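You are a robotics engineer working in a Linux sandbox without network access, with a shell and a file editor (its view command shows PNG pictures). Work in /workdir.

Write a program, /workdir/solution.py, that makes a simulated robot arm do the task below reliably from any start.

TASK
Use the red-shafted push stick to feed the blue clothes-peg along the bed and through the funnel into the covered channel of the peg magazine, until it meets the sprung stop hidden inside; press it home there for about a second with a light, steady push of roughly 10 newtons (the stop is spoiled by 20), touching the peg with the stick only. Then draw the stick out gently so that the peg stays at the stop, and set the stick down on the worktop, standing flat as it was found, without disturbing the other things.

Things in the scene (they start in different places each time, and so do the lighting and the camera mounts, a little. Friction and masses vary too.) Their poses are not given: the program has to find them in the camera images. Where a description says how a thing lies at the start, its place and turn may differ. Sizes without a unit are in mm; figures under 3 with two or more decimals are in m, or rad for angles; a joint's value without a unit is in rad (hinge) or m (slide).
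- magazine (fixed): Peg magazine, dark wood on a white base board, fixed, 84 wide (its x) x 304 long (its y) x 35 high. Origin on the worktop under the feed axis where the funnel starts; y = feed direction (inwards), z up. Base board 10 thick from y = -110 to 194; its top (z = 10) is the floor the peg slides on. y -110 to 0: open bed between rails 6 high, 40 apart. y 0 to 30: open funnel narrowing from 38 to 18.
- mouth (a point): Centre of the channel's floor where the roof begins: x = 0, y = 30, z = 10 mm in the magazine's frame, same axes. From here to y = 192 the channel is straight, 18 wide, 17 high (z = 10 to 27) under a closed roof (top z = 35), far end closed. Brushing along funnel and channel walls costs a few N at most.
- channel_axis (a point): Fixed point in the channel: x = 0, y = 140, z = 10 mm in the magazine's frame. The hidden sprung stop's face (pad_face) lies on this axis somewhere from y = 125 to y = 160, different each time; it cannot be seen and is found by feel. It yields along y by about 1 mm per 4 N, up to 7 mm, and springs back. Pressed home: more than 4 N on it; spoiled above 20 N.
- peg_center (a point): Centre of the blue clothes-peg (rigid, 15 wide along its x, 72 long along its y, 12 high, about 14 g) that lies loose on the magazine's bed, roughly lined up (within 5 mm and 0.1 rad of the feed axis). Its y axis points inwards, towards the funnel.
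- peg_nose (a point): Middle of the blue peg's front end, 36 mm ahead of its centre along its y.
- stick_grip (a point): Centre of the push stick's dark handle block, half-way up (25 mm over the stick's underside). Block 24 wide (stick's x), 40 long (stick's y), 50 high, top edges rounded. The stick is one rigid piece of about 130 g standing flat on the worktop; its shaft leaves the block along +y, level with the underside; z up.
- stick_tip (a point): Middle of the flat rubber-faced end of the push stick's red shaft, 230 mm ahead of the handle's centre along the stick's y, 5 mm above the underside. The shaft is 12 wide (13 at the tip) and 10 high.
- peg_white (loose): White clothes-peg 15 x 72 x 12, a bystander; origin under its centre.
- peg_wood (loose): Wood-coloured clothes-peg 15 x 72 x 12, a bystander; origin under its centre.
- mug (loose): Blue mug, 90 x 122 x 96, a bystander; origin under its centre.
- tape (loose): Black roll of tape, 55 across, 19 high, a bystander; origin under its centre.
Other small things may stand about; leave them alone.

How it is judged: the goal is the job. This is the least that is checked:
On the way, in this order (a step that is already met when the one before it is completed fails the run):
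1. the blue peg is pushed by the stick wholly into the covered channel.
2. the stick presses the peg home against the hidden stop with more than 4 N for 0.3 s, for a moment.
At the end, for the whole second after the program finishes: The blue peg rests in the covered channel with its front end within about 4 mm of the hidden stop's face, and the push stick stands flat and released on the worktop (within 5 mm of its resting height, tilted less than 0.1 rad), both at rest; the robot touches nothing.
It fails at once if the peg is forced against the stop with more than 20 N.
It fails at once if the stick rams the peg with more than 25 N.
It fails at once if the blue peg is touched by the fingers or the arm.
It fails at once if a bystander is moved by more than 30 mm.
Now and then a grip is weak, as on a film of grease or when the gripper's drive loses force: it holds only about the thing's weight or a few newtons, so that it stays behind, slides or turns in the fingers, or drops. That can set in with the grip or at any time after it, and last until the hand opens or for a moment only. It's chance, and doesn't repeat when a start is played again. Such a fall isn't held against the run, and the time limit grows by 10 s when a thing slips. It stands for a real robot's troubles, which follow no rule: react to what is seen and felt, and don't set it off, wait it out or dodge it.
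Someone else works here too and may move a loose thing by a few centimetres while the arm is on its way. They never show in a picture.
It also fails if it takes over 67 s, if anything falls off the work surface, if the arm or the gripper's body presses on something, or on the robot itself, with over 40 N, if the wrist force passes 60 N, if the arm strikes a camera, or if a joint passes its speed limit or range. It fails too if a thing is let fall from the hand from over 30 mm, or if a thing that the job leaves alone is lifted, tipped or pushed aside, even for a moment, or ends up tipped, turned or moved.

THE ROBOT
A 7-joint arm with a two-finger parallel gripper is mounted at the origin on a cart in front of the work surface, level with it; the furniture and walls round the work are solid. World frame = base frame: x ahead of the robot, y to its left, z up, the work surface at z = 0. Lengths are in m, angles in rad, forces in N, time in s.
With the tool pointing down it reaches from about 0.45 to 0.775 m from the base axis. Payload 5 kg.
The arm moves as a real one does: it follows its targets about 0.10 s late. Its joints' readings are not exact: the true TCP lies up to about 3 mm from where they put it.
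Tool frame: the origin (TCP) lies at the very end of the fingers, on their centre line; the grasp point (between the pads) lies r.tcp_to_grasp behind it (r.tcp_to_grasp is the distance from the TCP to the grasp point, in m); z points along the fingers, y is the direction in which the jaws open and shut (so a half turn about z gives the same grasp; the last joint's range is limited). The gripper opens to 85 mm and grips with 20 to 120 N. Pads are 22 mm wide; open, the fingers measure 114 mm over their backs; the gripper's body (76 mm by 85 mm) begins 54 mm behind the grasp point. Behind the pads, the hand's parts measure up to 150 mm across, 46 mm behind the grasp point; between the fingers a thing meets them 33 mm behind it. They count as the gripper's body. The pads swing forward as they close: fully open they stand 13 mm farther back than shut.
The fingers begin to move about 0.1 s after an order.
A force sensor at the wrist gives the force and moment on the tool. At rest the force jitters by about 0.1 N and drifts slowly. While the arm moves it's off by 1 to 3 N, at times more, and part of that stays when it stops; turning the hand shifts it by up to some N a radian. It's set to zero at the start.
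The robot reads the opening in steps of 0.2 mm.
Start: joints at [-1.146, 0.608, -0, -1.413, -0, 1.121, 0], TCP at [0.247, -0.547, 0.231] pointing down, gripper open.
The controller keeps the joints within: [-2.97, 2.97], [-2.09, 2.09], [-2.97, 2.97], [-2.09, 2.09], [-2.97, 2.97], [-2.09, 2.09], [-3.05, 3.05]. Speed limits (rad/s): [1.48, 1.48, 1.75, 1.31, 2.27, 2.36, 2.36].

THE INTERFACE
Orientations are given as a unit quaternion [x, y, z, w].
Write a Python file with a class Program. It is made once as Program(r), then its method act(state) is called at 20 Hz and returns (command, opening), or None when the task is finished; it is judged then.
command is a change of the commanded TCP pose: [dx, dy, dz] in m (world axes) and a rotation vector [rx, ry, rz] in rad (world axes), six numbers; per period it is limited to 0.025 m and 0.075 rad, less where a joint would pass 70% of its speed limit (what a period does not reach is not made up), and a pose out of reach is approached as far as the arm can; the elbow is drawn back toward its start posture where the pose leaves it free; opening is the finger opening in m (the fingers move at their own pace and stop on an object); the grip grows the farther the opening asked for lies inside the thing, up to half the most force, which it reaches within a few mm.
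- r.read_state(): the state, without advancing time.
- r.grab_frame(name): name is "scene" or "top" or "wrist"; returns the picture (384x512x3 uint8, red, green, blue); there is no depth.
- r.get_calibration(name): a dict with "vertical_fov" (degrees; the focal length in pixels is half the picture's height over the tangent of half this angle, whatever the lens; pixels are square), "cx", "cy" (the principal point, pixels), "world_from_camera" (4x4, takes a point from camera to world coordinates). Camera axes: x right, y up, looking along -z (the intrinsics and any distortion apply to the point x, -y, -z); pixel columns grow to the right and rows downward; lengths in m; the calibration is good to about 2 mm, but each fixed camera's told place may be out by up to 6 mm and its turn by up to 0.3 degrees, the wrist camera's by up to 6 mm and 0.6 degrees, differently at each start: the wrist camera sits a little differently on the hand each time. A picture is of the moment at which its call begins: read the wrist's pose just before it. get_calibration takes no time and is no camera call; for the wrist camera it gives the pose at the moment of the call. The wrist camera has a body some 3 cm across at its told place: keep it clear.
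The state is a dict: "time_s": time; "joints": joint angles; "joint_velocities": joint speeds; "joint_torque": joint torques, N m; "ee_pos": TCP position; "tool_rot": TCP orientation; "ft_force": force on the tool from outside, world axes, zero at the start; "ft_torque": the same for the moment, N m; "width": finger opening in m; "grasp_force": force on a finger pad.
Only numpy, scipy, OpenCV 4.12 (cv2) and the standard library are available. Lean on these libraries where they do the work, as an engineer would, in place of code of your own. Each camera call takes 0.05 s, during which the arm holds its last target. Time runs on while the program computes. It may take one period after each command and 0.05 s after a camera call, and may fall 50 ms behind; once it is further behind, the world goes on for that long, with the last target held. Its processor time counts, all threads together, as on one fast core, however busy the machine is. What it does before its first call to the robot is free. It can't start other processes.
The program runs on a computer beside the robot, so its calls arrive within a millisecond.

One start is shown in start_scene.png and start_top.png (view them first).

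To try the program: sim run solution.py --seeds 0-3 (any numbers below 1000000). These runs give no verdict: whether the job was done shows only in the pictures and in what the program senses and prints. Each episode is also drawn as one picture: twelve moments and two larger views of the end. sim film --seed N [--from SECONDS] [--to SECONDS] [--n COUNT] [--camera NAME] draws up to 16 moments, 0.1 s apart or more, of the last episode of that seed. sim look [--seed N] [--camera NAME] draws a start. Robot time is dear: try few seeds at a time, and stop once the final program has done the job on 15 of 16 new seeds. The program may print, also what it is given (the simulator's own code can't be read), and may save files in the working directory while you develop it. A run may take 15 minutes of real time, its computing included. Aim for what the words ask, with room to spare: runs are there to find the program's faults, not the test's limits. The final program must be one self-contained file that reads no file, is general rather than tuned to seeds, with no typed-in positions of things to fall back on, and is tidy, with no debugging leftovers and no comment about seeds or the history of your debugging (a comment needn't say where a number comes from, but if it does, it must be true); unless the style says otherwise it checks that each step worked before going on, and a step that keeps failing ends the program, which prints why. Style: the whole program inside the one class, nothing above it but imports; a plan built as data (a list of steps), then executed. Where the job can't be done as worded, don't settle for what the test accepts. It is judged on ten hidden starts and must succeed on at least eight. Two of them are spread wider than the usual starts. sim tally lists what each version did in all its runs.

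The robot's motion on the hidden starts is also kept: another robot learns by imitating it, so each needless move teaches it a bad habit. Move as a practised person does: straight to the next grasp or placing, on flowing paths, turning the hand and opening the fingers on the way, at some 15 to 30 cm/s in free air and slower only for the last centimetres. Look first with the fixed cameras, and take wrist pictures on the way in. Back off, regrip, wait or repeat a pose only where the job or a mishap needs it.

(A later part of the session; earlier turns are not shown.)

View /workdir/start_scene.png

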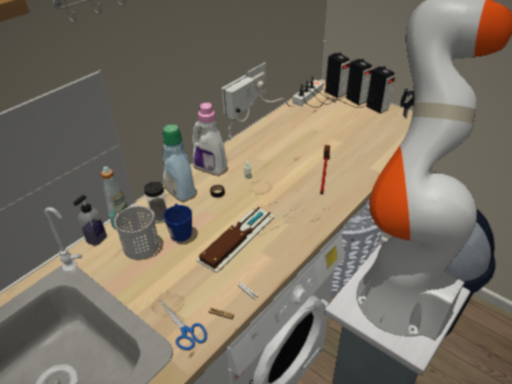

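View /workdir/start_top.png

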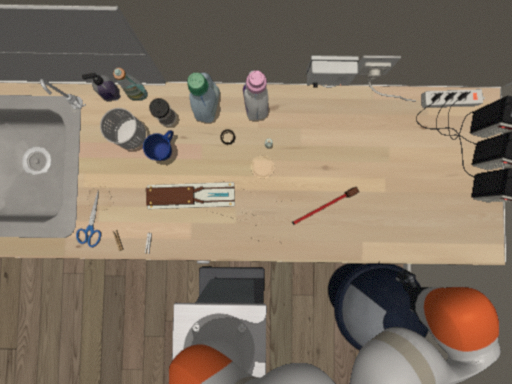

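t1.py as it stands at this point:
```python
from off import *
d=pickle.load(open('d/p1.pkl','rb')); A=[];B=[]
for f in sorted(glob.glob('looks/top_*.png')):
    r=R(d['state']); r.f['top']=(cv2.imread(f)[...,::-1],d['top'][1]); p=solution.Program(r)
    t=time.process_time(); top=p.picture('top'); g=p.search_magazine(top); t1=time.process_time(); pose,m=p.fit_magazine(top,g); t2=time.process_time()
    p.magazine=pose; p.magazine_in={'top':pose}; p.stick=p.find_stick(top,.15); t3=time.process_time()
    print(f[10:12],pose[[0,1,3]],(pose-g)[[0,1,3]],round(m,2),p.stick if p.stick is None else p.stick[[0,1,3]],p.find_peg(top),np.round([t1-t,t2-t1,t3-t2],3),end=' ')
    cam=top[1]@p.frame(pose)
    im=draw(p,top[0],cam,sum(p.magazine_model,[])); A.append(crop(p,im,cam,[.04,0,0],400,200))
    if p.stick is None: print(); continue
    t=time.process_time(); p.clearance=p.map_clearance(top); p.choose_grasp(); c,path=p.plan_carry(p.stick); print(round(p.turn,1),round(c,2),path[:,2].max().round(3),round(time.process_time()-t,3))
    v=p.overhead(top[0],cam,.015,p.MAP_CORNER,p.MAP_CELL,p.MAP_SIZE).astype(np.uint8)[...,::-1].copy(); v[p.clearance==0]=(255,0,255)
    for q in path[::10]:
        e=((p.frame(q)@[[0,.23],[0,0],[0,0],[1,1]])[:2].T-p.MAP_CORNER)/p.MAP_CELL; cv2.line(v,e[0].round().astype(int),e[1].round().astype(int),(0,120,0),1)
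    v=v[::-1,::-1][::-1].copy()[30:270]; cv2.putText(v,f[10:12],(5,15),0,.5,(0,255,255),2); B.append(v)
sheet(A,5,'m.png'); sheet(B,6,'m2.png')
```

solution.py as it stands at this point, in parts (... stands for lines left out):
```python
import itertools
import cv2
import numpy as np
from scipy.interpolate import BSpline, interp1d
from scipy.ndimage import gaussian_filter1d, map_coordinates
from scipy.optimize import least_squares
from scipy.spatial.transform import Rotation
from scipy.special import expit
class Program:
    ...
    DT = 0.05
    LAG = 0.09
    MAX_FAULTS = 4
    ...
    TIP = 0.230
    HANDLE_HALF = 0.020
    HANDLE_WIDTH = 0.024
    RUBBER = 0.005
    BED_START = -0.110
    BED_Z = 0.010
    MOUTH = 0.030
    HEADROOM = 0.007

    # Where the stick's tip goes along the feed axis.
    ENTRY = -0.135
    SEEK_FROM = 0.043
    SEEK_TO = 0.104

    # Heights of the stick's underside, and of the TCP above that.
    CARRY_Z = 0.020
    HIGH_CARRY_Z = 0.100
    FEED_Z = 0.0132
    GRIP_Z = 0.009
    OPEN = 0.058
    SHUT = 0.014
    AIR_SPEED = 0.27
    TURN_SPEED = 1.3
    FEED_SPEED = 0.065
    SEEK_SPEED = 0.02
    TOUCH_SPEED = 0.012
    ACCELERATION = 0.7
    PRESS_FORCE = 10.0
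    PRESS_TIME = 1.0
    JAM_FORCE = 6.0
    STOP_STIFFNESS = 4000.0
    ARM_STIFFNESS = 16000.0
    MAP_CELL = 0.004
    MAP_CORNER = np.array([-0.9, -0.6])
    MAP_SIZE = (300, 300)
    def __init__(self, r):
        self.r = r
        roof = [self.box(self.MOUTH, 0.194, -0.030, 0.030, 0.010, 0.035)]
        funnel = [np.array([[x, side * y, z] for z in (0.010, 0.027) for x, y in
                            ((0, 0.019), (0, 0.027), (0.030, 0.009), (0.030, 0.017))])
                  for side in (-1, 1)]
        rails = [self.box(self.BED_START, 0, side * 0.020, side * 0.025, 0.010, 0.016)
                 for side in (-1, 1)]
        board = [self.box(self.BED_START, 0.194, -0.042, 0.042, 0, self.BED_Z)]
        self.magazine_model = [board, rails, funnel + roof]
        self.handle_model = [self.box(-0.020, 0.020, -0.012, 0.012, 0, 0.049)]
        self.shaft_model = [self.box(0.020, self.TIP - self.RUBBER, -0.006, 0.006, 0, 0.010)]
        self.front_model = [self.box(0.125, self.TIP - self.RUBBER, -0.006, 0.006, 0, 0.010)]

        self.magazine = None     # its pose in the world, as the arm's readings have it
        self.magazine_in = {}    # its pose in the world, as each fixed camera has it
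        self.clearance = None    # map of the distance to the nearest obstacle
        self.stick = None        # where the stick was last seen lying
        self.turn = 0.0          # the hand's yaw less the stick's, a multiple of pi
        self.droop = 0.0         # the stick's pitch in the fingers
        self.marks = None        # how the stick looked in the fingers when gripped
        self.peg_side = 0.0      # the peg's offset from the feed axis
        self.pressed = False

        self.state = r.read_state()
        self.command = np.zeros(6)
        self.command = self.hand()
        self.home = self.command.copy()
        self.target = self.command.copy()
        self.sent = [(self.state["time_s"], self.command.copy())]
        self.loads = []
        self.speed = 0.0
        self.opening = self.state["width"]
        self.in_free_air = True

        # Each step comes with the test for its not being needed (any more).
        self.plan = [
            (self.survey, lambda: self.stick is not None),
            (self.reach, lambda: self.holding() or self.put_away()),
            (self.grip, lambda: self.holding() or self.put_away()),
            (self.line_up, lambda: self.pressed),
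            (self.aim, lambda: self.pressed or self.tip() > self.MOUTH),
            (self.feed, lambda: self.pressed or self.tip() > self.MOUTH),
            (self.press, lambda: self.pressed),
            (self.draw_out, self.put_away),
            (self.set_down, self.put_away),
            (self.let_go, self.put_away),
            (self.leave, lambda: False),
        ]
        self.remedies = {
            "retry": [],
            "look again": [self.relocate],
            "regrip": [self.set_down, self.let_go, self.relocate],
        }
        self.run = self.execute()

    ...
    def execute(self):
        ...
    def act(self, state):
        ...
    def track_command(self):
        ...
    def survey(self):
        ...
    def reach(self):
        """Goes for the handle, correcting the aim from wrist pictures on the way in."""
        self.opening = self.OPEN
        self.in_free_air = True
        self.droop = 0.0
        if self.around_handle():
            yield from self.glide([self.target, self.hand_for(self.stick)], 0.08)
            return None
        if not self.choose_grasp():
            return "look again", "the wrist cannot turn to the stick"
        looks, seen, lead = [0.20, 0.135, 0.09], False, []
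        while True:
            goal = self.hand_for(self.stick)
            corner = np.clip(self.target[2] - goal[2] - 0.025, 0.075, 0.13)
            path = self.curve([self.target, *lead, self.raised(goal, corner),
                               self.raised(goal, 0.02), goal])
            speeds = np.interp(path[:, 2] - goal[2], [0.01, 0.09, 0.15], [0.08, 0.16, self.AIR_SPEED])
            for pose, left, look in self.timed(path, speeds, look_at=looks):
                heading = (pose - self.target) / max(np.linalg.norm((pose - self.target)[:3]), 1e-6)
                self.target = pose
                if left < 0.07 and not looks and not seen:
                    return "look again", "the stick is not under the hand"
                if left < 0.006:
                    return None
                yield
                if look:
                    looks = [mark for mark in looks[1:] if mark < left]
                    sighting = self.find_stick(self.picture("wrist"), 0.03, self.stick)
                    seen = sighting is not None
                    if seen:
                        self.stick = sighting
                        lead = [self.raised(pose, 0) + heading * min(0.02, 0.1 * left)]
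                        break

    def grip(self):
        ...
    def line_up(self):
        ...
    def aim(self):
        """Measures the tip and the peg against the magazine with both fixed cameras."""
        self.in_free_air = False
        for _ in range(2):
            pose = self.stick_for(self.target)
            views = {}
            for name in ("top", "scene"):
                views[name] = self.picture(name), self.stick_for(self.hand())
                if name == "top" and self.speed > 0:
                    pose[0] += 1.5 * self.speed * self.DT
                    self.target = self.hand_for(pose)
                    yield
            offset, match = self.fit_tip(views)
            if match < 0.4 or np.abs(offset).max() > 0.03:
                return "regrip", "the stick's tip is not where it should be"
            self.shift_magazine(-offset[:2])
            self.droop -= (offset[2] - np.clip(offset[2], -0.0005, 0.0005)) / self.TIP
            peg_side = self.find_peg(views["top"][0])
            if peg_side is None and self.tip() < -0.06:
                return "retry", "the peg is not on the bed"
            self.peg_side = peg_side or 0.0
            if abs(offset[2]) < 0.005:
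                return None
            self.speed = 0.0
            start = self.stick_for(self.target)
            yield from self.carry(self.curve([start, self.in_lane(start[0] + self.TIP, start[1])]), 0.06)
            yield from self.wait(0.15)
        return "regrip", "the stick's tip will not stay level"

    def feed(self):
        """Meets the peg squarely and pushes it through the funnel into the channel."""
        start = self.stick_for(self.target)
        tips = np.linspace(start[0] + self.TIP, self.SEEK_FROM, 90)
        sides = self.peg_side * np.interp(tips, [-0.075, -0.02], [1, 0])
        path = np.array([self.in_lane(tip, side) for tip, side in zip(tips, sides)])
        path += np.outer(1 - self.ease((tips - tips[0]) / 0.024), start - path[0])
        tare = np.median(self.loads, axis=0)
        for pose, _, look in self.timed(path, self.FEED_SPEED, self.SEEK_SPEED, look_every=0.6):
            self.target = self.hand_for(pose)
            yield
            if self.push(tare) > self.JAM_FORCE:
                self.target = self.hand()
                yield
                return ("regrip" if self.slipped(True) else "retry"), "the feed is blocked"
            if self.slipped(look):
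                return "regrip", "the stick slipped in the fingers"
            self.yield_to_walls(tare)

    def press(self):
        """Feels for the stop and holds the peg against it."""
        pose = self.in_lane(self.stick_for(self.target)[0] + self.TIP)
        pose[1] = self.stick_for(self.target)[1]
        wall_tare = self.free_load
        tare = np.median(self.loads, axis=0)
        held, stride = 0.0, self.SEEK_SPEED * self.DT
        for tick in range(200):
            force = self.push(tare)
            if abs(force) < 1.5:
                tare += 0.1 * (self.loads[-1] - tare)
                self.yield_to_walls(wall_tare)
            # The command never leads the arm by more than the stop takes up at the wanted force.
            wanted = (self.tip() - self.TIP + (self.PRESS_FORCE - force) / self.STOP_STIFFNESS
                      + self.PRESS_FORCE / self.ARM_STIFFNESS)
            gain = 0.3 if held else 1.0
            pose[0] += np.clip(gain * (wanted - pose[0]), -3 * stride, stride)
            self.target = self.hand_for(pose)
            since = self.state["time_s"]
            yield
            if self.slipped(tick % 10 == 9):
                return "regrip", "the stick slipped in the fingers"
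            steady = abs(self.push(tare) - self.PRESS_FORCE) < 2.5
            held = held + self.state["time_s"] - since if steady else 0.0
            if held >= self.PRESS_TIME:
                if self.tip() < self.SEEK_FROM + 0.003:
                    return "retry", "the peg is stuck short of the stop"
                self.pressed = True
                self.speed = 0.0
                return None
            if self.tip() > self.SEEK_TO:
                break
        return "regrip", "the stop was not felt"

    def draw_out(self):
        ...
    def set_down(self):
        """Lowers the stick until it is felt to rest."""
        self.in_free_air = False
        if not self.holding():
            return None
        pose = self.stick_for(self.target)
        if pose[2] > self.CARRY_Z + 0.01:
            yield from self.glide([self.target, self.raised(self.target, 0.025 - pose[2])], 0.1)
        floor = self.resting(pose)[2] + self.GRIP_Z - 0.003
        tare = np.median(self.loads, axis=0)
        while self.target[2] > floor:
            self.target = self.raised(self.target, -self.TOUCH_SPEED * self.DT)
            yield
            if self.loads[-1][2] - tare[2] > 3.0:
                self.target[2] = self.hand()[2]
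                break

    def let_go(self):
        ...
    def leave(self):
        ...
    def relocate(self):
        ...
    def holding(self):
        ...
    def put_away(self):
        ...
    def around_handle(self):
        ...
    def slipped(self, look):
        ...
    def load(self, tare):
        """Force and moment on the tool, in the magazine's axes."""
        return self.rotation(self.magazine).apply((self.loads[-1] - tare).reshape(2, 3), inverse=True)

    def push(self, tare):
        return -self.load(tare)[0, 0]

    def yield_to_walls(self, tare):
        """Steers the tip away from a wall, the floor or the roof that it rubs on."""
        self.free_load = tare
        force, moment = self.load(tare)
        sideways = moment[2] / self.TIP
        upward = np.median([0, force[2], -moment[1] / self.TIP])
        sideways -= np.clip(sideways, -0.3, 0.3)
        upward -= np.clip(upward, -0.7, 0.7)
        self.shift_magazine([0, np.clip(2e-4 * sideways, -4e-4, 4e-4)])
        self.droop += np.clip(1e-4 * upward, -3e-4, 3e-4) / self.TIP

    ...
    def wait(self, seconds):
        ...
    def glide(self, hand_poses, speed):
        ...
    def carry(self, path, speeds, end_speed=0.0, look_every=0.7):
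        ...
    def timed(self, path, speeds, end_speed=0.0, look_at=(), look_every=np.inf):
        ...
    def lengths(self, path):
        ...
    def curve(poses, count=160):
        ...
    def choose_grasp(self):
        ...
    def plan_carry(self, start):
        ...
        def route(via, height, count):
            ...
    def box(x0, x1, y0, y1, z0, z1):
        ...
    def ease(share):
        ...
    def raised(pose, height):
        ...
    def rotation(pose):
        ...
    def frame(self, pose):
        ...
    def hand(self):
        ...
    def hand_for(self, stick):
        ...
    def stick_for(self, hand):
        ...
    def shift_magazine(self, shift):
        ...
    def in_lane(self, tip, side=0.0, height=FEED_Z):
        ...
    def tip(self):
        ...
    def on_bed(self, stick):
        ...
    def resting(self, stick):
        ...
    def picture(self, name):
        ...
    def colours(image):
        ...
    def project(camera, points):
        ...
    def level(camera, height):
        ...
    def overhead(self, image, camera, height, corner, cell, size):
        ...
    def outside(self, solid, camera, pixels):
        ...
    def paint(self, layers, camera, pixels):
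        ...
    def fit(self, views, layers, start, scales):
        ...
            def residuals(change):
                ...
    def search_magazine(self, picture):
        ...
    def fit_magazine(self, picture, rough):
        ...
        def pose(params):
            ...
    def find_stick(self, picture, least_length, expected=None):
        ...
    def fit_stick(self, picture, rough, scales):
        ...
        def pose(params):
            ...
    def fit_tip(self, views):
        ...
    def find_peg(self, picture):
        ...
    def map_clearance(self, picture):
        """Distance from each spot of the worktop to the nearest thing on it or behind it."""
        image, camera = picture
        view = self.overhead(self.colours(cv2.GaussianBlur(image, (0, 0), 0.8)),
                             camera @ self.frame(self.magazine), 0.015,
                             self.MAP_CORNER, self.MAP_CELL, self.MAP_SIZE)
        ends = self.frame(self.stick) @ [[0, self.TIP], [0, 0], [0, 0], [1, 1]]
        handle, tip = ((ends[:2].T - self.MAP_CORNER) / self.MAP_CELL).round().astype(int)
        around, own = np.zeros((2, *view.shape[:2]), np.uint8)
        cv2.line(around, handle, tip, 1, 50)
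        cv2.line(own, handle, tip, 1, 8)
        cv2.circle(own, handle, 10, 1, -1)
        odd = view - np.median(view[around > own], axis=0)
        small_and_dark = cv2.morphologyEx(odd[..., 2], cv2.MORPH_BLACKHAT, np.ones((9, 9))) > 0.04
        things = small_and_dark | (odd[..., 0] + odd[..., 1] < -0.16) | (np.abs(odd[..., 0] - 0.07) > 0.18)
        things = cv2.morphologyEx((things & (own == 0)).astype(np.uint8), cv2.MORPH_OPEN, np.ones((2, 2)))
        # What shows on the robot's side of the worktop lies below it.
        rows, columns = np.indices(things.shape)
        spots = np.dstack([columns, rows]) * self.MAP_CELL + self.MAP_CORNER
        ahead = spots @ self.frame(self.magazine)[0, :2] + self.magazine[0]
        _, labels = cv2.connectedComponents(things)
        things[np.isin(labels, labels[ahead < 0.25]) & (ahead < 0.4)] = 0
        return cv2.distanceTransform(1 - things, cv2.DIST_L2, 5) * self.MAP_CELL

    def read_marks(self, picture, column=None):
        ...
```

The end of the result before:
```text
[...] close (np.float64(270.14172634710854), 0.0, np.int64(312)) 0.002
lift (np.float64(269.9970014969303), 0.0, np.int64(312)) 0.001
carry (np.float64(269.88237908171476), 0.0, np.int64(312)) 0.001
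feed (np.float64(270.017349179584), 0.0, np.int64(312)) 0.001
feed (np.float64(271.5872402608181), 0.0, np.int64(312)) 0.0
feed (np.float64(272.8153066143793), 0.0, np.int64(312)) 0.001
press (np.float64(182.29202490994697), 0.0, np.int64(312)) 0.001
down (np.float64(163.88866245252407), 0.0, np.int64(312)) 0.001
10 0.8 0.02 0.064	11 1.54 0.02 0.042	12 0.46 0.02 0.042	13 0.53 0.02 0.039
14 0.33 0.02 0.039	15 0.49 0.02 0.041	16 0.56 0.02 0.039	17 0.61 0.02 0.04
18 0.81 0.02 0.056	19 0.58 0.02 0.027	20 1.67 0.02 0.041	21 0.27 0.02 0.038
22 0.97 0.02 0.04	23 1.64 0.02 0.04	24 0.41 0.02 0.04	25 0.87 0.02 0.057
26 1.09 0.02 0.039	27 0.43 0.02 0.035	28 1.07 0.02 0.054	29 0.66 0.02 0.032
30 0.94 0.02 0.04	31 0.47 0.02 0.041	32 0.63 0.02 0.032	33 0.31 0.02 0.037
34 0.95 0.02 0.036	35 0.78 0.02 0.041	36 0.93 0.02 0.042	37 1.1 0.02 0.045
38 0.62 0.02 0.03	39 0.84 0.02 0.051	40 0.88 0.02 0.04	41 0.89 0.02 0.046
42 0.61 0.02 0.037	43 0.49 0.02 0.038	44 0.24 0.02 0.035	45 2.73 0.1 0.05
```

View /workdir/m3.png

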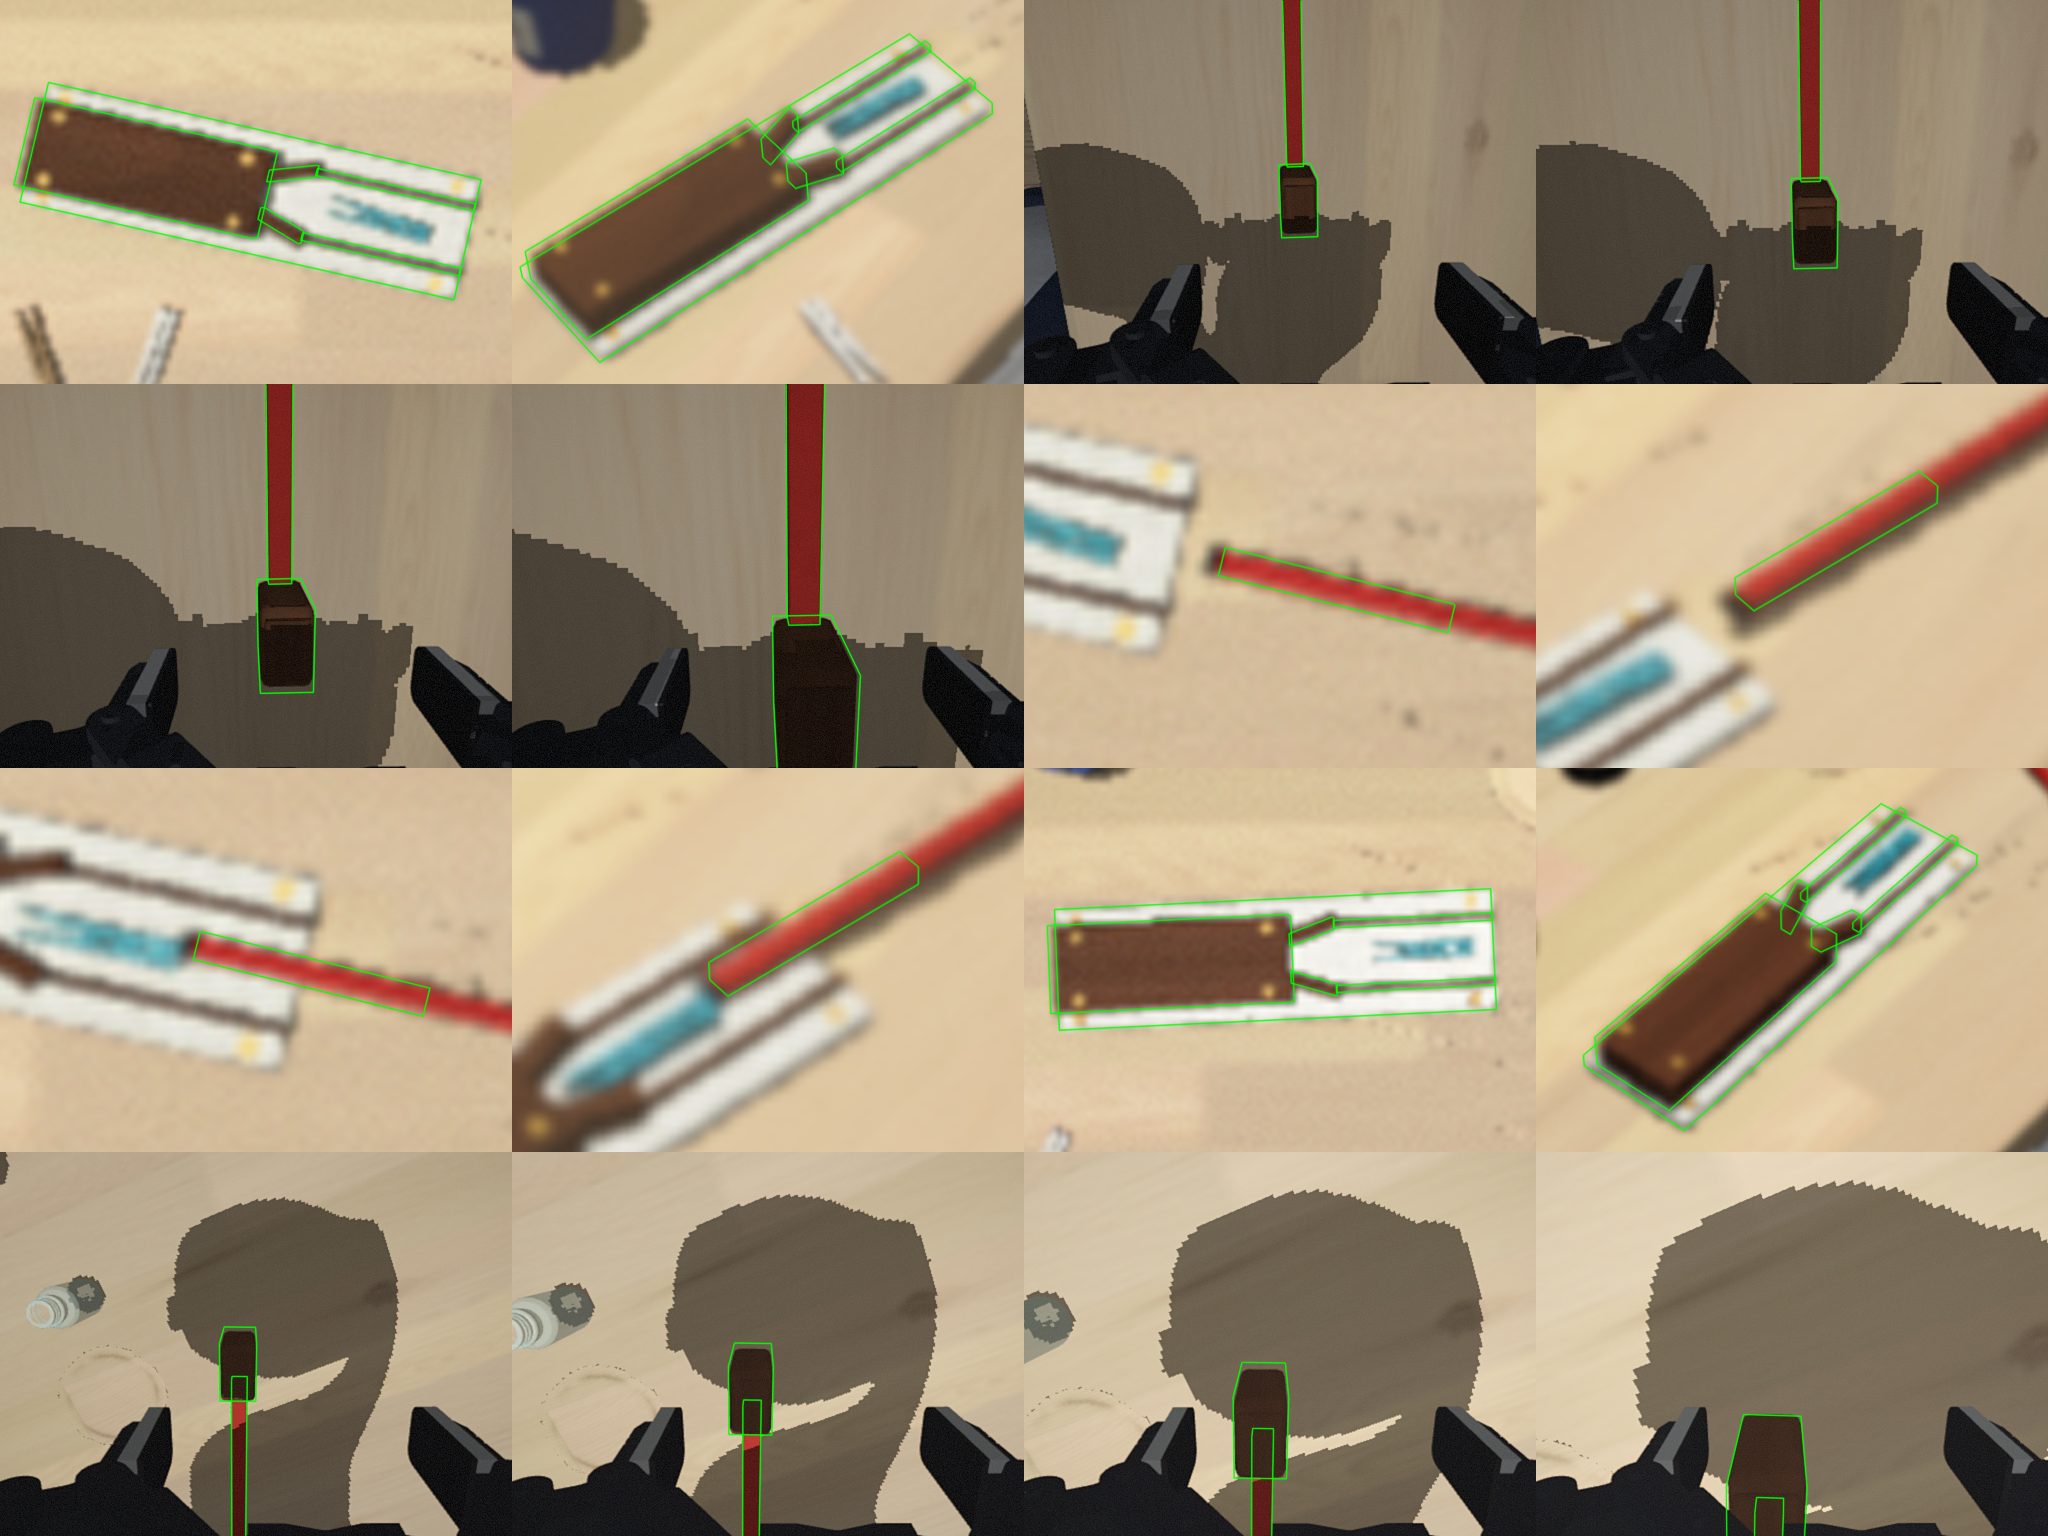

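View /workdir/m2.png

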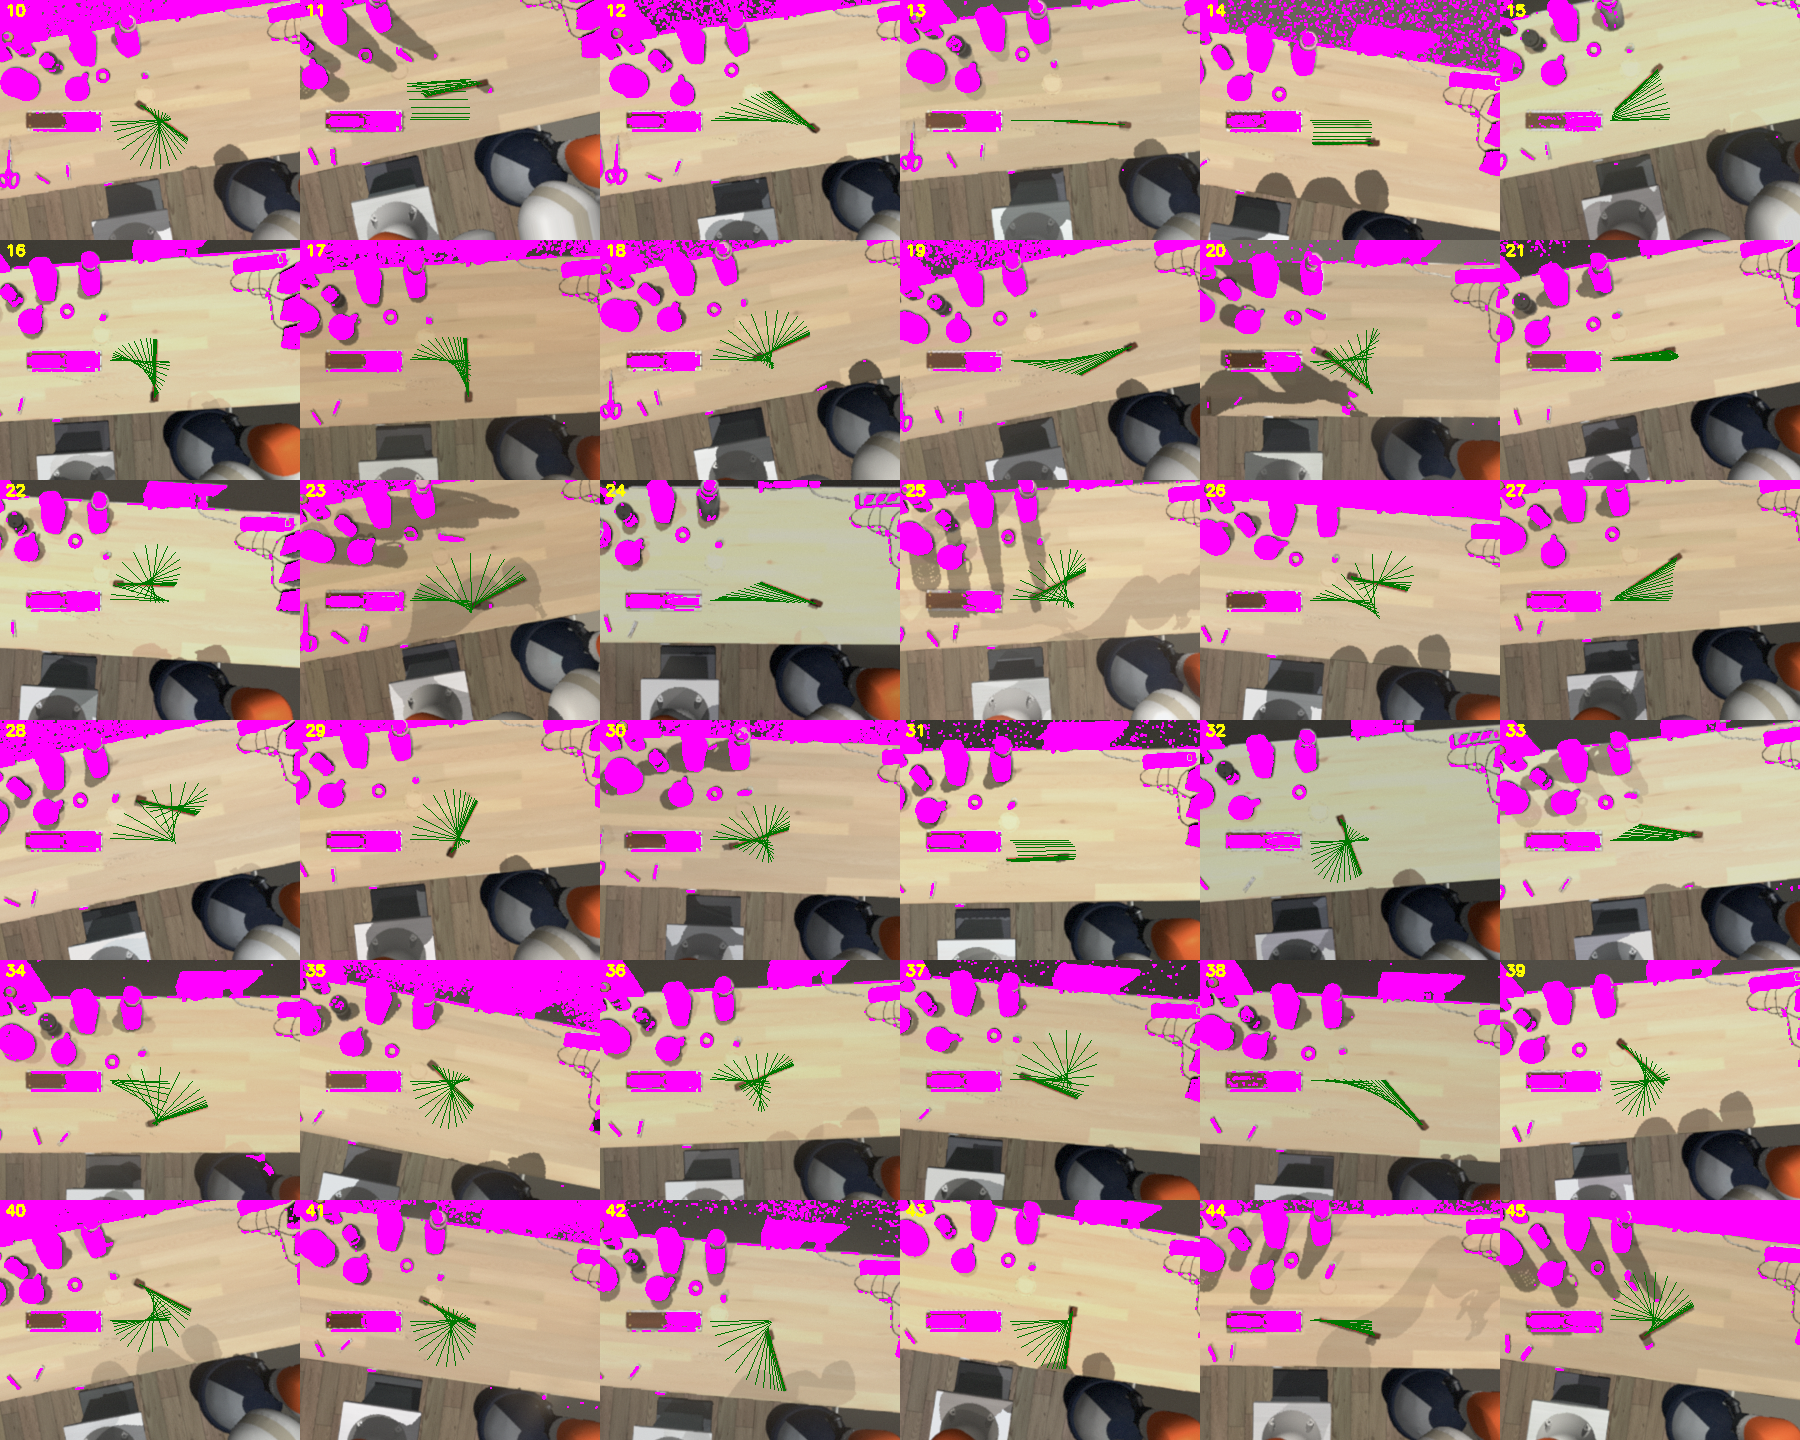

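```bash
cd /workdir; python3 - <<'E'
s=open('solution.py').read()
s=s.replace("""        small_and_dark = cv2.morphologyEx(odd[..., 2], cv2.MORPH_BLACKHAT, np.ones((9, 9))) > 0.04
        things = small_and_dark | (odd[..., 0] + odd[..., 1] < -0.16) | (np.abs(odd[..., 0] - 0.07) > 0.18)
""","""        dark = cv2.morphologyEx(odd[..., 2], cv2.MORPH_BLACKHAT, np.ones((9, 9))) > 0.04
        _, labels = cv2.connectedComponents(dark.astype(np.uint8))
        dark &= ~np.isin(labels, labels[own > 0])  # the stick's shadow
        things = dark | (odd[..., 0] + odd[..., 1] < -0.16) | (np.abs(odd[..., 0] - 0.07) > 0.18)
""")
s=s.replace("lead = [self.raised(pose, 0) + heading","lead = [pose + heading")
s=s.replace("ENTRY = -0.135","ENTRY = -0.142").replace("(tips - tips[0]) / 0.024","(tips - tips[0]) / 0.028")
s=s.replace("""        self.loads = []
""","""        self.loads = []
        self.free_load = None    # the wrist's reading with the stick lined up and touching nothing
""")
s=s.replace("""        tare = np.median(self.loads, axis=0)
        for pose, _, look in self.timed(path, self.FEED""","""        self.free_load = np.median(self.loads, axis=0)
        for pose, _, look in self.timed(path, self.FEED""")
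s=s.replace("self.push(tare) > self.JAM_FORCE","self.push(self.free_load) > self.JAM_FORCE")
s=s.replace("self.yield_to_walls(tare)","self.yield_to_walls()").replace("self.yield_to_walls(wall_tare)","self.yield_to_walls()").replace("        wall_tare = self.free_load\n","")
s=s.replace("def yield_to_walls(self, tare)","def yield_to_walls(self)").replace("""        self.free_load = tare
        force, moment = self.load(tare)""","""        force, moment = self.load(self.free_load)""")
s=s.replace("""        pose = self.in_lane(self.stick_for(self.target)[0] + self.TIP)
        pose[1] = self.stick_for(self.target)[1]
""","""        pose = self.stick_for(self.target)
""")
open('solution.py','w').write(s)
E
cat > dbgbase.py <<'E'
import sys,pickle,time,functools,hashlib
import numpy as np
sys.path.insert(0,'/workdir')
import solution
np.set_printoptions(precision=1,suppress=True,linewidth=170)
class Debug(solution.Program):
    def __init__(s,r):
        s.log=[];s.pics=[];s.tag='';s.notes=[]
        super().__init__(r)
        def wrap(f):
            @functools.wraps(f)
            def g():
                s.tag=f.__name__; s.notes.append(f"{s.tag}@{s.state['time_s']:.1f}")
                return (yield from f())
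            return g
        s.plan=[(wrap(a),b) for a,b in s.plan]; s.remedies={k:[wrap(a) for a in v] for k,v in s.remedies.items()}
    def picture(s,n):
        p=super().picture(n); s.pics.append(dict(tag=s.tag,name=n,img=p[0].astype(np.uint8),cam=p[1],state=s.state,mag=None if s.magazine is None else s.magazine.copy(),turn=s.turn,droop=s.droop,hand=s.hand(),stick=s.stick)); return p
    def fit_tip(s,v):
        o,m=super().fit_tip(v); s.notes.append(f"[tip {o*1e3} {m:.2f}]"); return o,m
    def find_stick(s,p,l,e=None):
        o=super().find_stick(p,l,e); s.notes.append('[none]' if o is None else '[seen]' if e is None else f"[{((o-e)*1e3)[[0,1,3]]}]"); return o
    def read_marks(s,p,c=None):
        m=super().read_marks(p,c); s.notes.append(f"<{m[0]:.0f},{m[1]:.0f}>" if c is None else f"<{m[0]-s.marks[0]:.1f},{m[1]-s.marks[1]:.1f}>"); return m
    def act(s,st):
        t=time.process_time(); out=super().act(st)
        s.log.append(dict(tag=s.tag,st=st,cmd=s.command.copy(),out=out,cpu=time.process_time()-t,mag=None if s.magazine is None else s.magazine.copy(),droop=s.droop,turn=s.turn,held=None if s.magazine is None else s.stick_for(s.hand())))
        if out is None or len(s.log)%200==0:
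            key=hashlib.md5(s.pics[0]['cam'].tobytes()).hexdigest()[:5]
            pickle.dump(dict(log=s.log,pics=s.pics,mag_in=s.magazine_in,extra=getattr(s,'extra',None)),open(f'/workdir/d/r_{key}.pkl','wb'))
            if out is None:
                P=[l for l in s.log if l['tag']=='press']
                print(key,'turn %.1f'%s.turn,'tip at press %.1f'%(P[-1]['held'][0]*1e3+230 if P else 0),' '.join(s.notes))
        return out
E
cat > touch.py <<'E'
import sys; sys.path.insert(0,'/workdir')
from dbgbase import *
class Program(Debug):
    def feed(s):
        s.tag='touch'
        start=s.stick_for(s.target); s.speed=0
        yield from s.carry(s.curve([start,s.in_lane(-.12,s.peg_side,.016),s.in_lane(-.09,s.peg_side,.016)]),.05)
        yield from s.wait(.4); t0=np.median(s.loads[-4:],axis=0); Z=[]
        for i in range(50):
            s.target=s.raised(s.target,-.00025); yield
            m=-s.load(t0)[1,1]; Z.append((s.hand()[2]-s.GRIP_Z,m))
            if m>.25: break
        Z=np.array(Z); k=Z[:,1]>.06; a,b=np.polyfit(Z[k,0],Z[k,1],1) if k.sum()>1 else (1,-Z[-1,0]); z=-b/a
        pitch=np.cos(s.turn)*s.hand()[4]
        s.extra=.010-(z-pitch*s.TIP); print('true tip z error mm %.2f'%(s.extra*1e3),'tip stiffness N/mm %.2f'%(-a/.23e3))
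        s.target=s.raised(s.target,s.FEED_Z+s.GRIP_Z-s.target[2]); yield from s.wait(.5); s.tag='feed'; s.speed=0
        return (yield from super().feed())
E
OMP_NUM_THREADS=1 python3 t1.py | awk '{print $1,$(NF-2),$(NF-1)}' | paste - - - - - -; time sim run touch.py --seeds 20-23
```

```text
10 0.75 0.02	11 0.36 0.02	12 0.41 0.02	13 0.47 0.02	14 0.31 0.02	15 0.43 0.02
16 0.52 0.02	17 0.54 0.02	18 0.77 0.02	19 0.53 0.02	20 0.92 0.02	21 0.18 0.02
22 0.94 0.02	23 1.53 0.02	24 0.38 0.02	25 0.82 0.02	26 1.05 0.02	27 0.38 0.02
28 1.01 0.02	29 0.61 0.02	30 0.89 0.02	31 0.4 0.02	32 0.59 0.02	33 0.26 0.02
34 0.89 0.02	35 0.72 0.02	36 0.88 0.02	37 1.04 0.02	38 0.57 0.02	39 0.78 0.02
40 0.82 0.02	41 0.83 0.02	42 0.56 0.02	43 0.44 0.02	44 0.19 0.02	45 1.04 0.02
seed 20: ran (18.69 s, 0.19 s of it while the program computed)
  peaks (forces smoothed over 0.04 s; joint_speed as a share of its limit): {'wrist_N': 28.4, 'joint_speed': 0.7}; upsets: ['stick was moved 26 mm at 1.6 s']
  printed:
    true tip z error mm -0.06 tip stiffness N/mm 1.56
    The peg is pressed home and the stick is set down.
    b438a turn -3.1 tip at press 50.6 survey@0.0 [seen] reach@0.1 [[ 18.1  20.7 -13.5]] [[ 0.5 -0.8  0.4]] [[ 0.7 -0.6  2.2]] grip@3.5 <209,0> line_up@3.9 <0.0,0.0> <0.1,0.0> <0.5,0.0> aim@6.4 [tip [-12.5   3.8  -1.8] 0.94] feed@6.5 <0.1,0.0> <0.0,0.0> <0.1,0.0> <0.0,0.0> press@12.6 <0.1,0.0> <0.1,0.0> draw_out@14.1 <0.1,0.0> <0.0,0.0> <0.1,0.0> set_down@15.9 let_go@16.3 leave@16.5 [[1.1 0.3 4.2]]
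seed 21: ran (18.23 s, 0.13 s of it while the program computed)
  peaks (forces smoothed over 0.04 s; joint_speed as a share of its limit): {'wrist_N': 40.62, 'joint_speed': 0.36}
  printed:
    true tip z error mm -0.53 tip stiffness N/mm 1.59
    The peg is pressed home and the stick is set down.
    879a7 turn -3.1 tip at press 86.0 survey@0.0 [seen] reach@0.1 [none] [[ -6.4   4.1 -23.5]] [[-1.7 -0.9 18.6]] grip@2.9 <210,0> line_up@3.3 <-0.3,0.0> aim@4.3 [tip [ 6.  -1.7  0.1] 0.91] feed@4.4 <-0.3,0.0> <-0.3,0.0> <-0.3,0.0> <-0.4,0.0> press@9.8 <-0.4,0.0> <-0.4,0.0> <-0.3,0.0> <-0.5,0.0> <-0.5,0.0> <-0.4,0.0> draw_out@13.4 <-0.3,0.0> <-0.4,0.0> <-0.4,0.0> set_down@15.4 let_go@15.9 leave@16.1 [[ 0.3  1.1 -3.3]]
seed 22: ran (23.69 s, 0.14 s of it while the program computed)
  peaks (forces smoothed over 0.04 s; joint_speed as a share of its limit): {'wrist_N': 26.21, 'joint_speed': 0.64}
  printed:
    4.1 s, line_up: the stick slipped in the fingers; regrip.
    true tip z error mm 1.61 tip stiffness N/mm 1.61
    The peg is pressed home and the stick is set down.
    85826 turn 0.0 tip at press 86.2 survey@0.0 [seen] reach@0.1 [[ 3.7 -0.9  0.8]] [[ 0.4 -0.2 -1.2]] [[-0.9 -0.3 -3.8]] grip@3.4 <212,35> line_up@3.8 set_down@4.1 let_go@5.5 relocate@5.7 reach@5.8 grip@6.1 <208,35> line_up@6.5 <0.0,-0.1> <0.2,-0.1> <0.0,-0.3> <0.1,-0.5> aim@9.5 [tip [-0.7  6.1  2.1] 0.97] feed@9.6 <0.1,-0.4> <0.1,-0.4> <0.1,-0.4> <0.1,-0.4> press@15.2 <0.1,-0.2> <0.1,-0.3> <0.1,-0.4> <0.1,-0.4> <0.2,-0.5> <0.2,-0.5> draw_out@18.8 <0.1,-0.5> <0.1,-0.4> <0.1,-0.3> set_down@20.9 let_go@21.3 leave@21.5 [[ 0.5 -1.5  6.8]]
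seed 23: ran (19.82 s, 0.17 s of it while the program computed)
  peaks (forces smoothed over 0.04 s; joint_speed as a share of its limit): {'wrist_N': 34.9, 'joint_speed': 0.53}; upsets: ['stick was moved 27 mm at 1.1 s']
  printed:
    true tip z error mm 0.99 tip stiffness N/mm 1.41
    The peg is pressed home and the stick is set down.
    c0049 turn 0.0 tip at press 83.3 survey@0.0 [seen] reach@0.1 [[ 27.1 -17.2  -8.9]] [[-1.6  1.1  0.6]] [[-0.5  0.6 -2.5]] grip@3.1 <212,37> line_up@3.5 <-0.0,-0.0> <-0.0,-0.4> <-0.2,-0.4> aim@6.2 [tip [-0.8  3.6  3. ] 0.96] feed@6.3 <-0.3,-0.3> <-0.3,-0.3> <-0.3,-0.2> <-0.3,-0.2> press@11.7 <-0.3,-0.3> <-0.3,-0.2> <-0.3,-0.2> <-0.3,-0.2> <-0.2,-0.3> <-0.3,-0.3> draw_out@15.0 <-0.3,-0.1> <-0.3,-0.2> <-0.3,-0.3> set_down@17.1 let_go@17.5 leave@17.7 [[-0.5 -1.8  3.8]]
seed 20 drawn, picture: /workdir/pics/film_8_20.png
seed 21 drawn, picture: /workdir/pics/film_8_21.png
seed 22 drawn, picture: /workdir/pics/film_8_22.png
seed 23 drawn, picture: /workdir/pics/film_8_23.png
4 run

real	1m5.115s
user	0m0.035s
sys	0m0.004s
```

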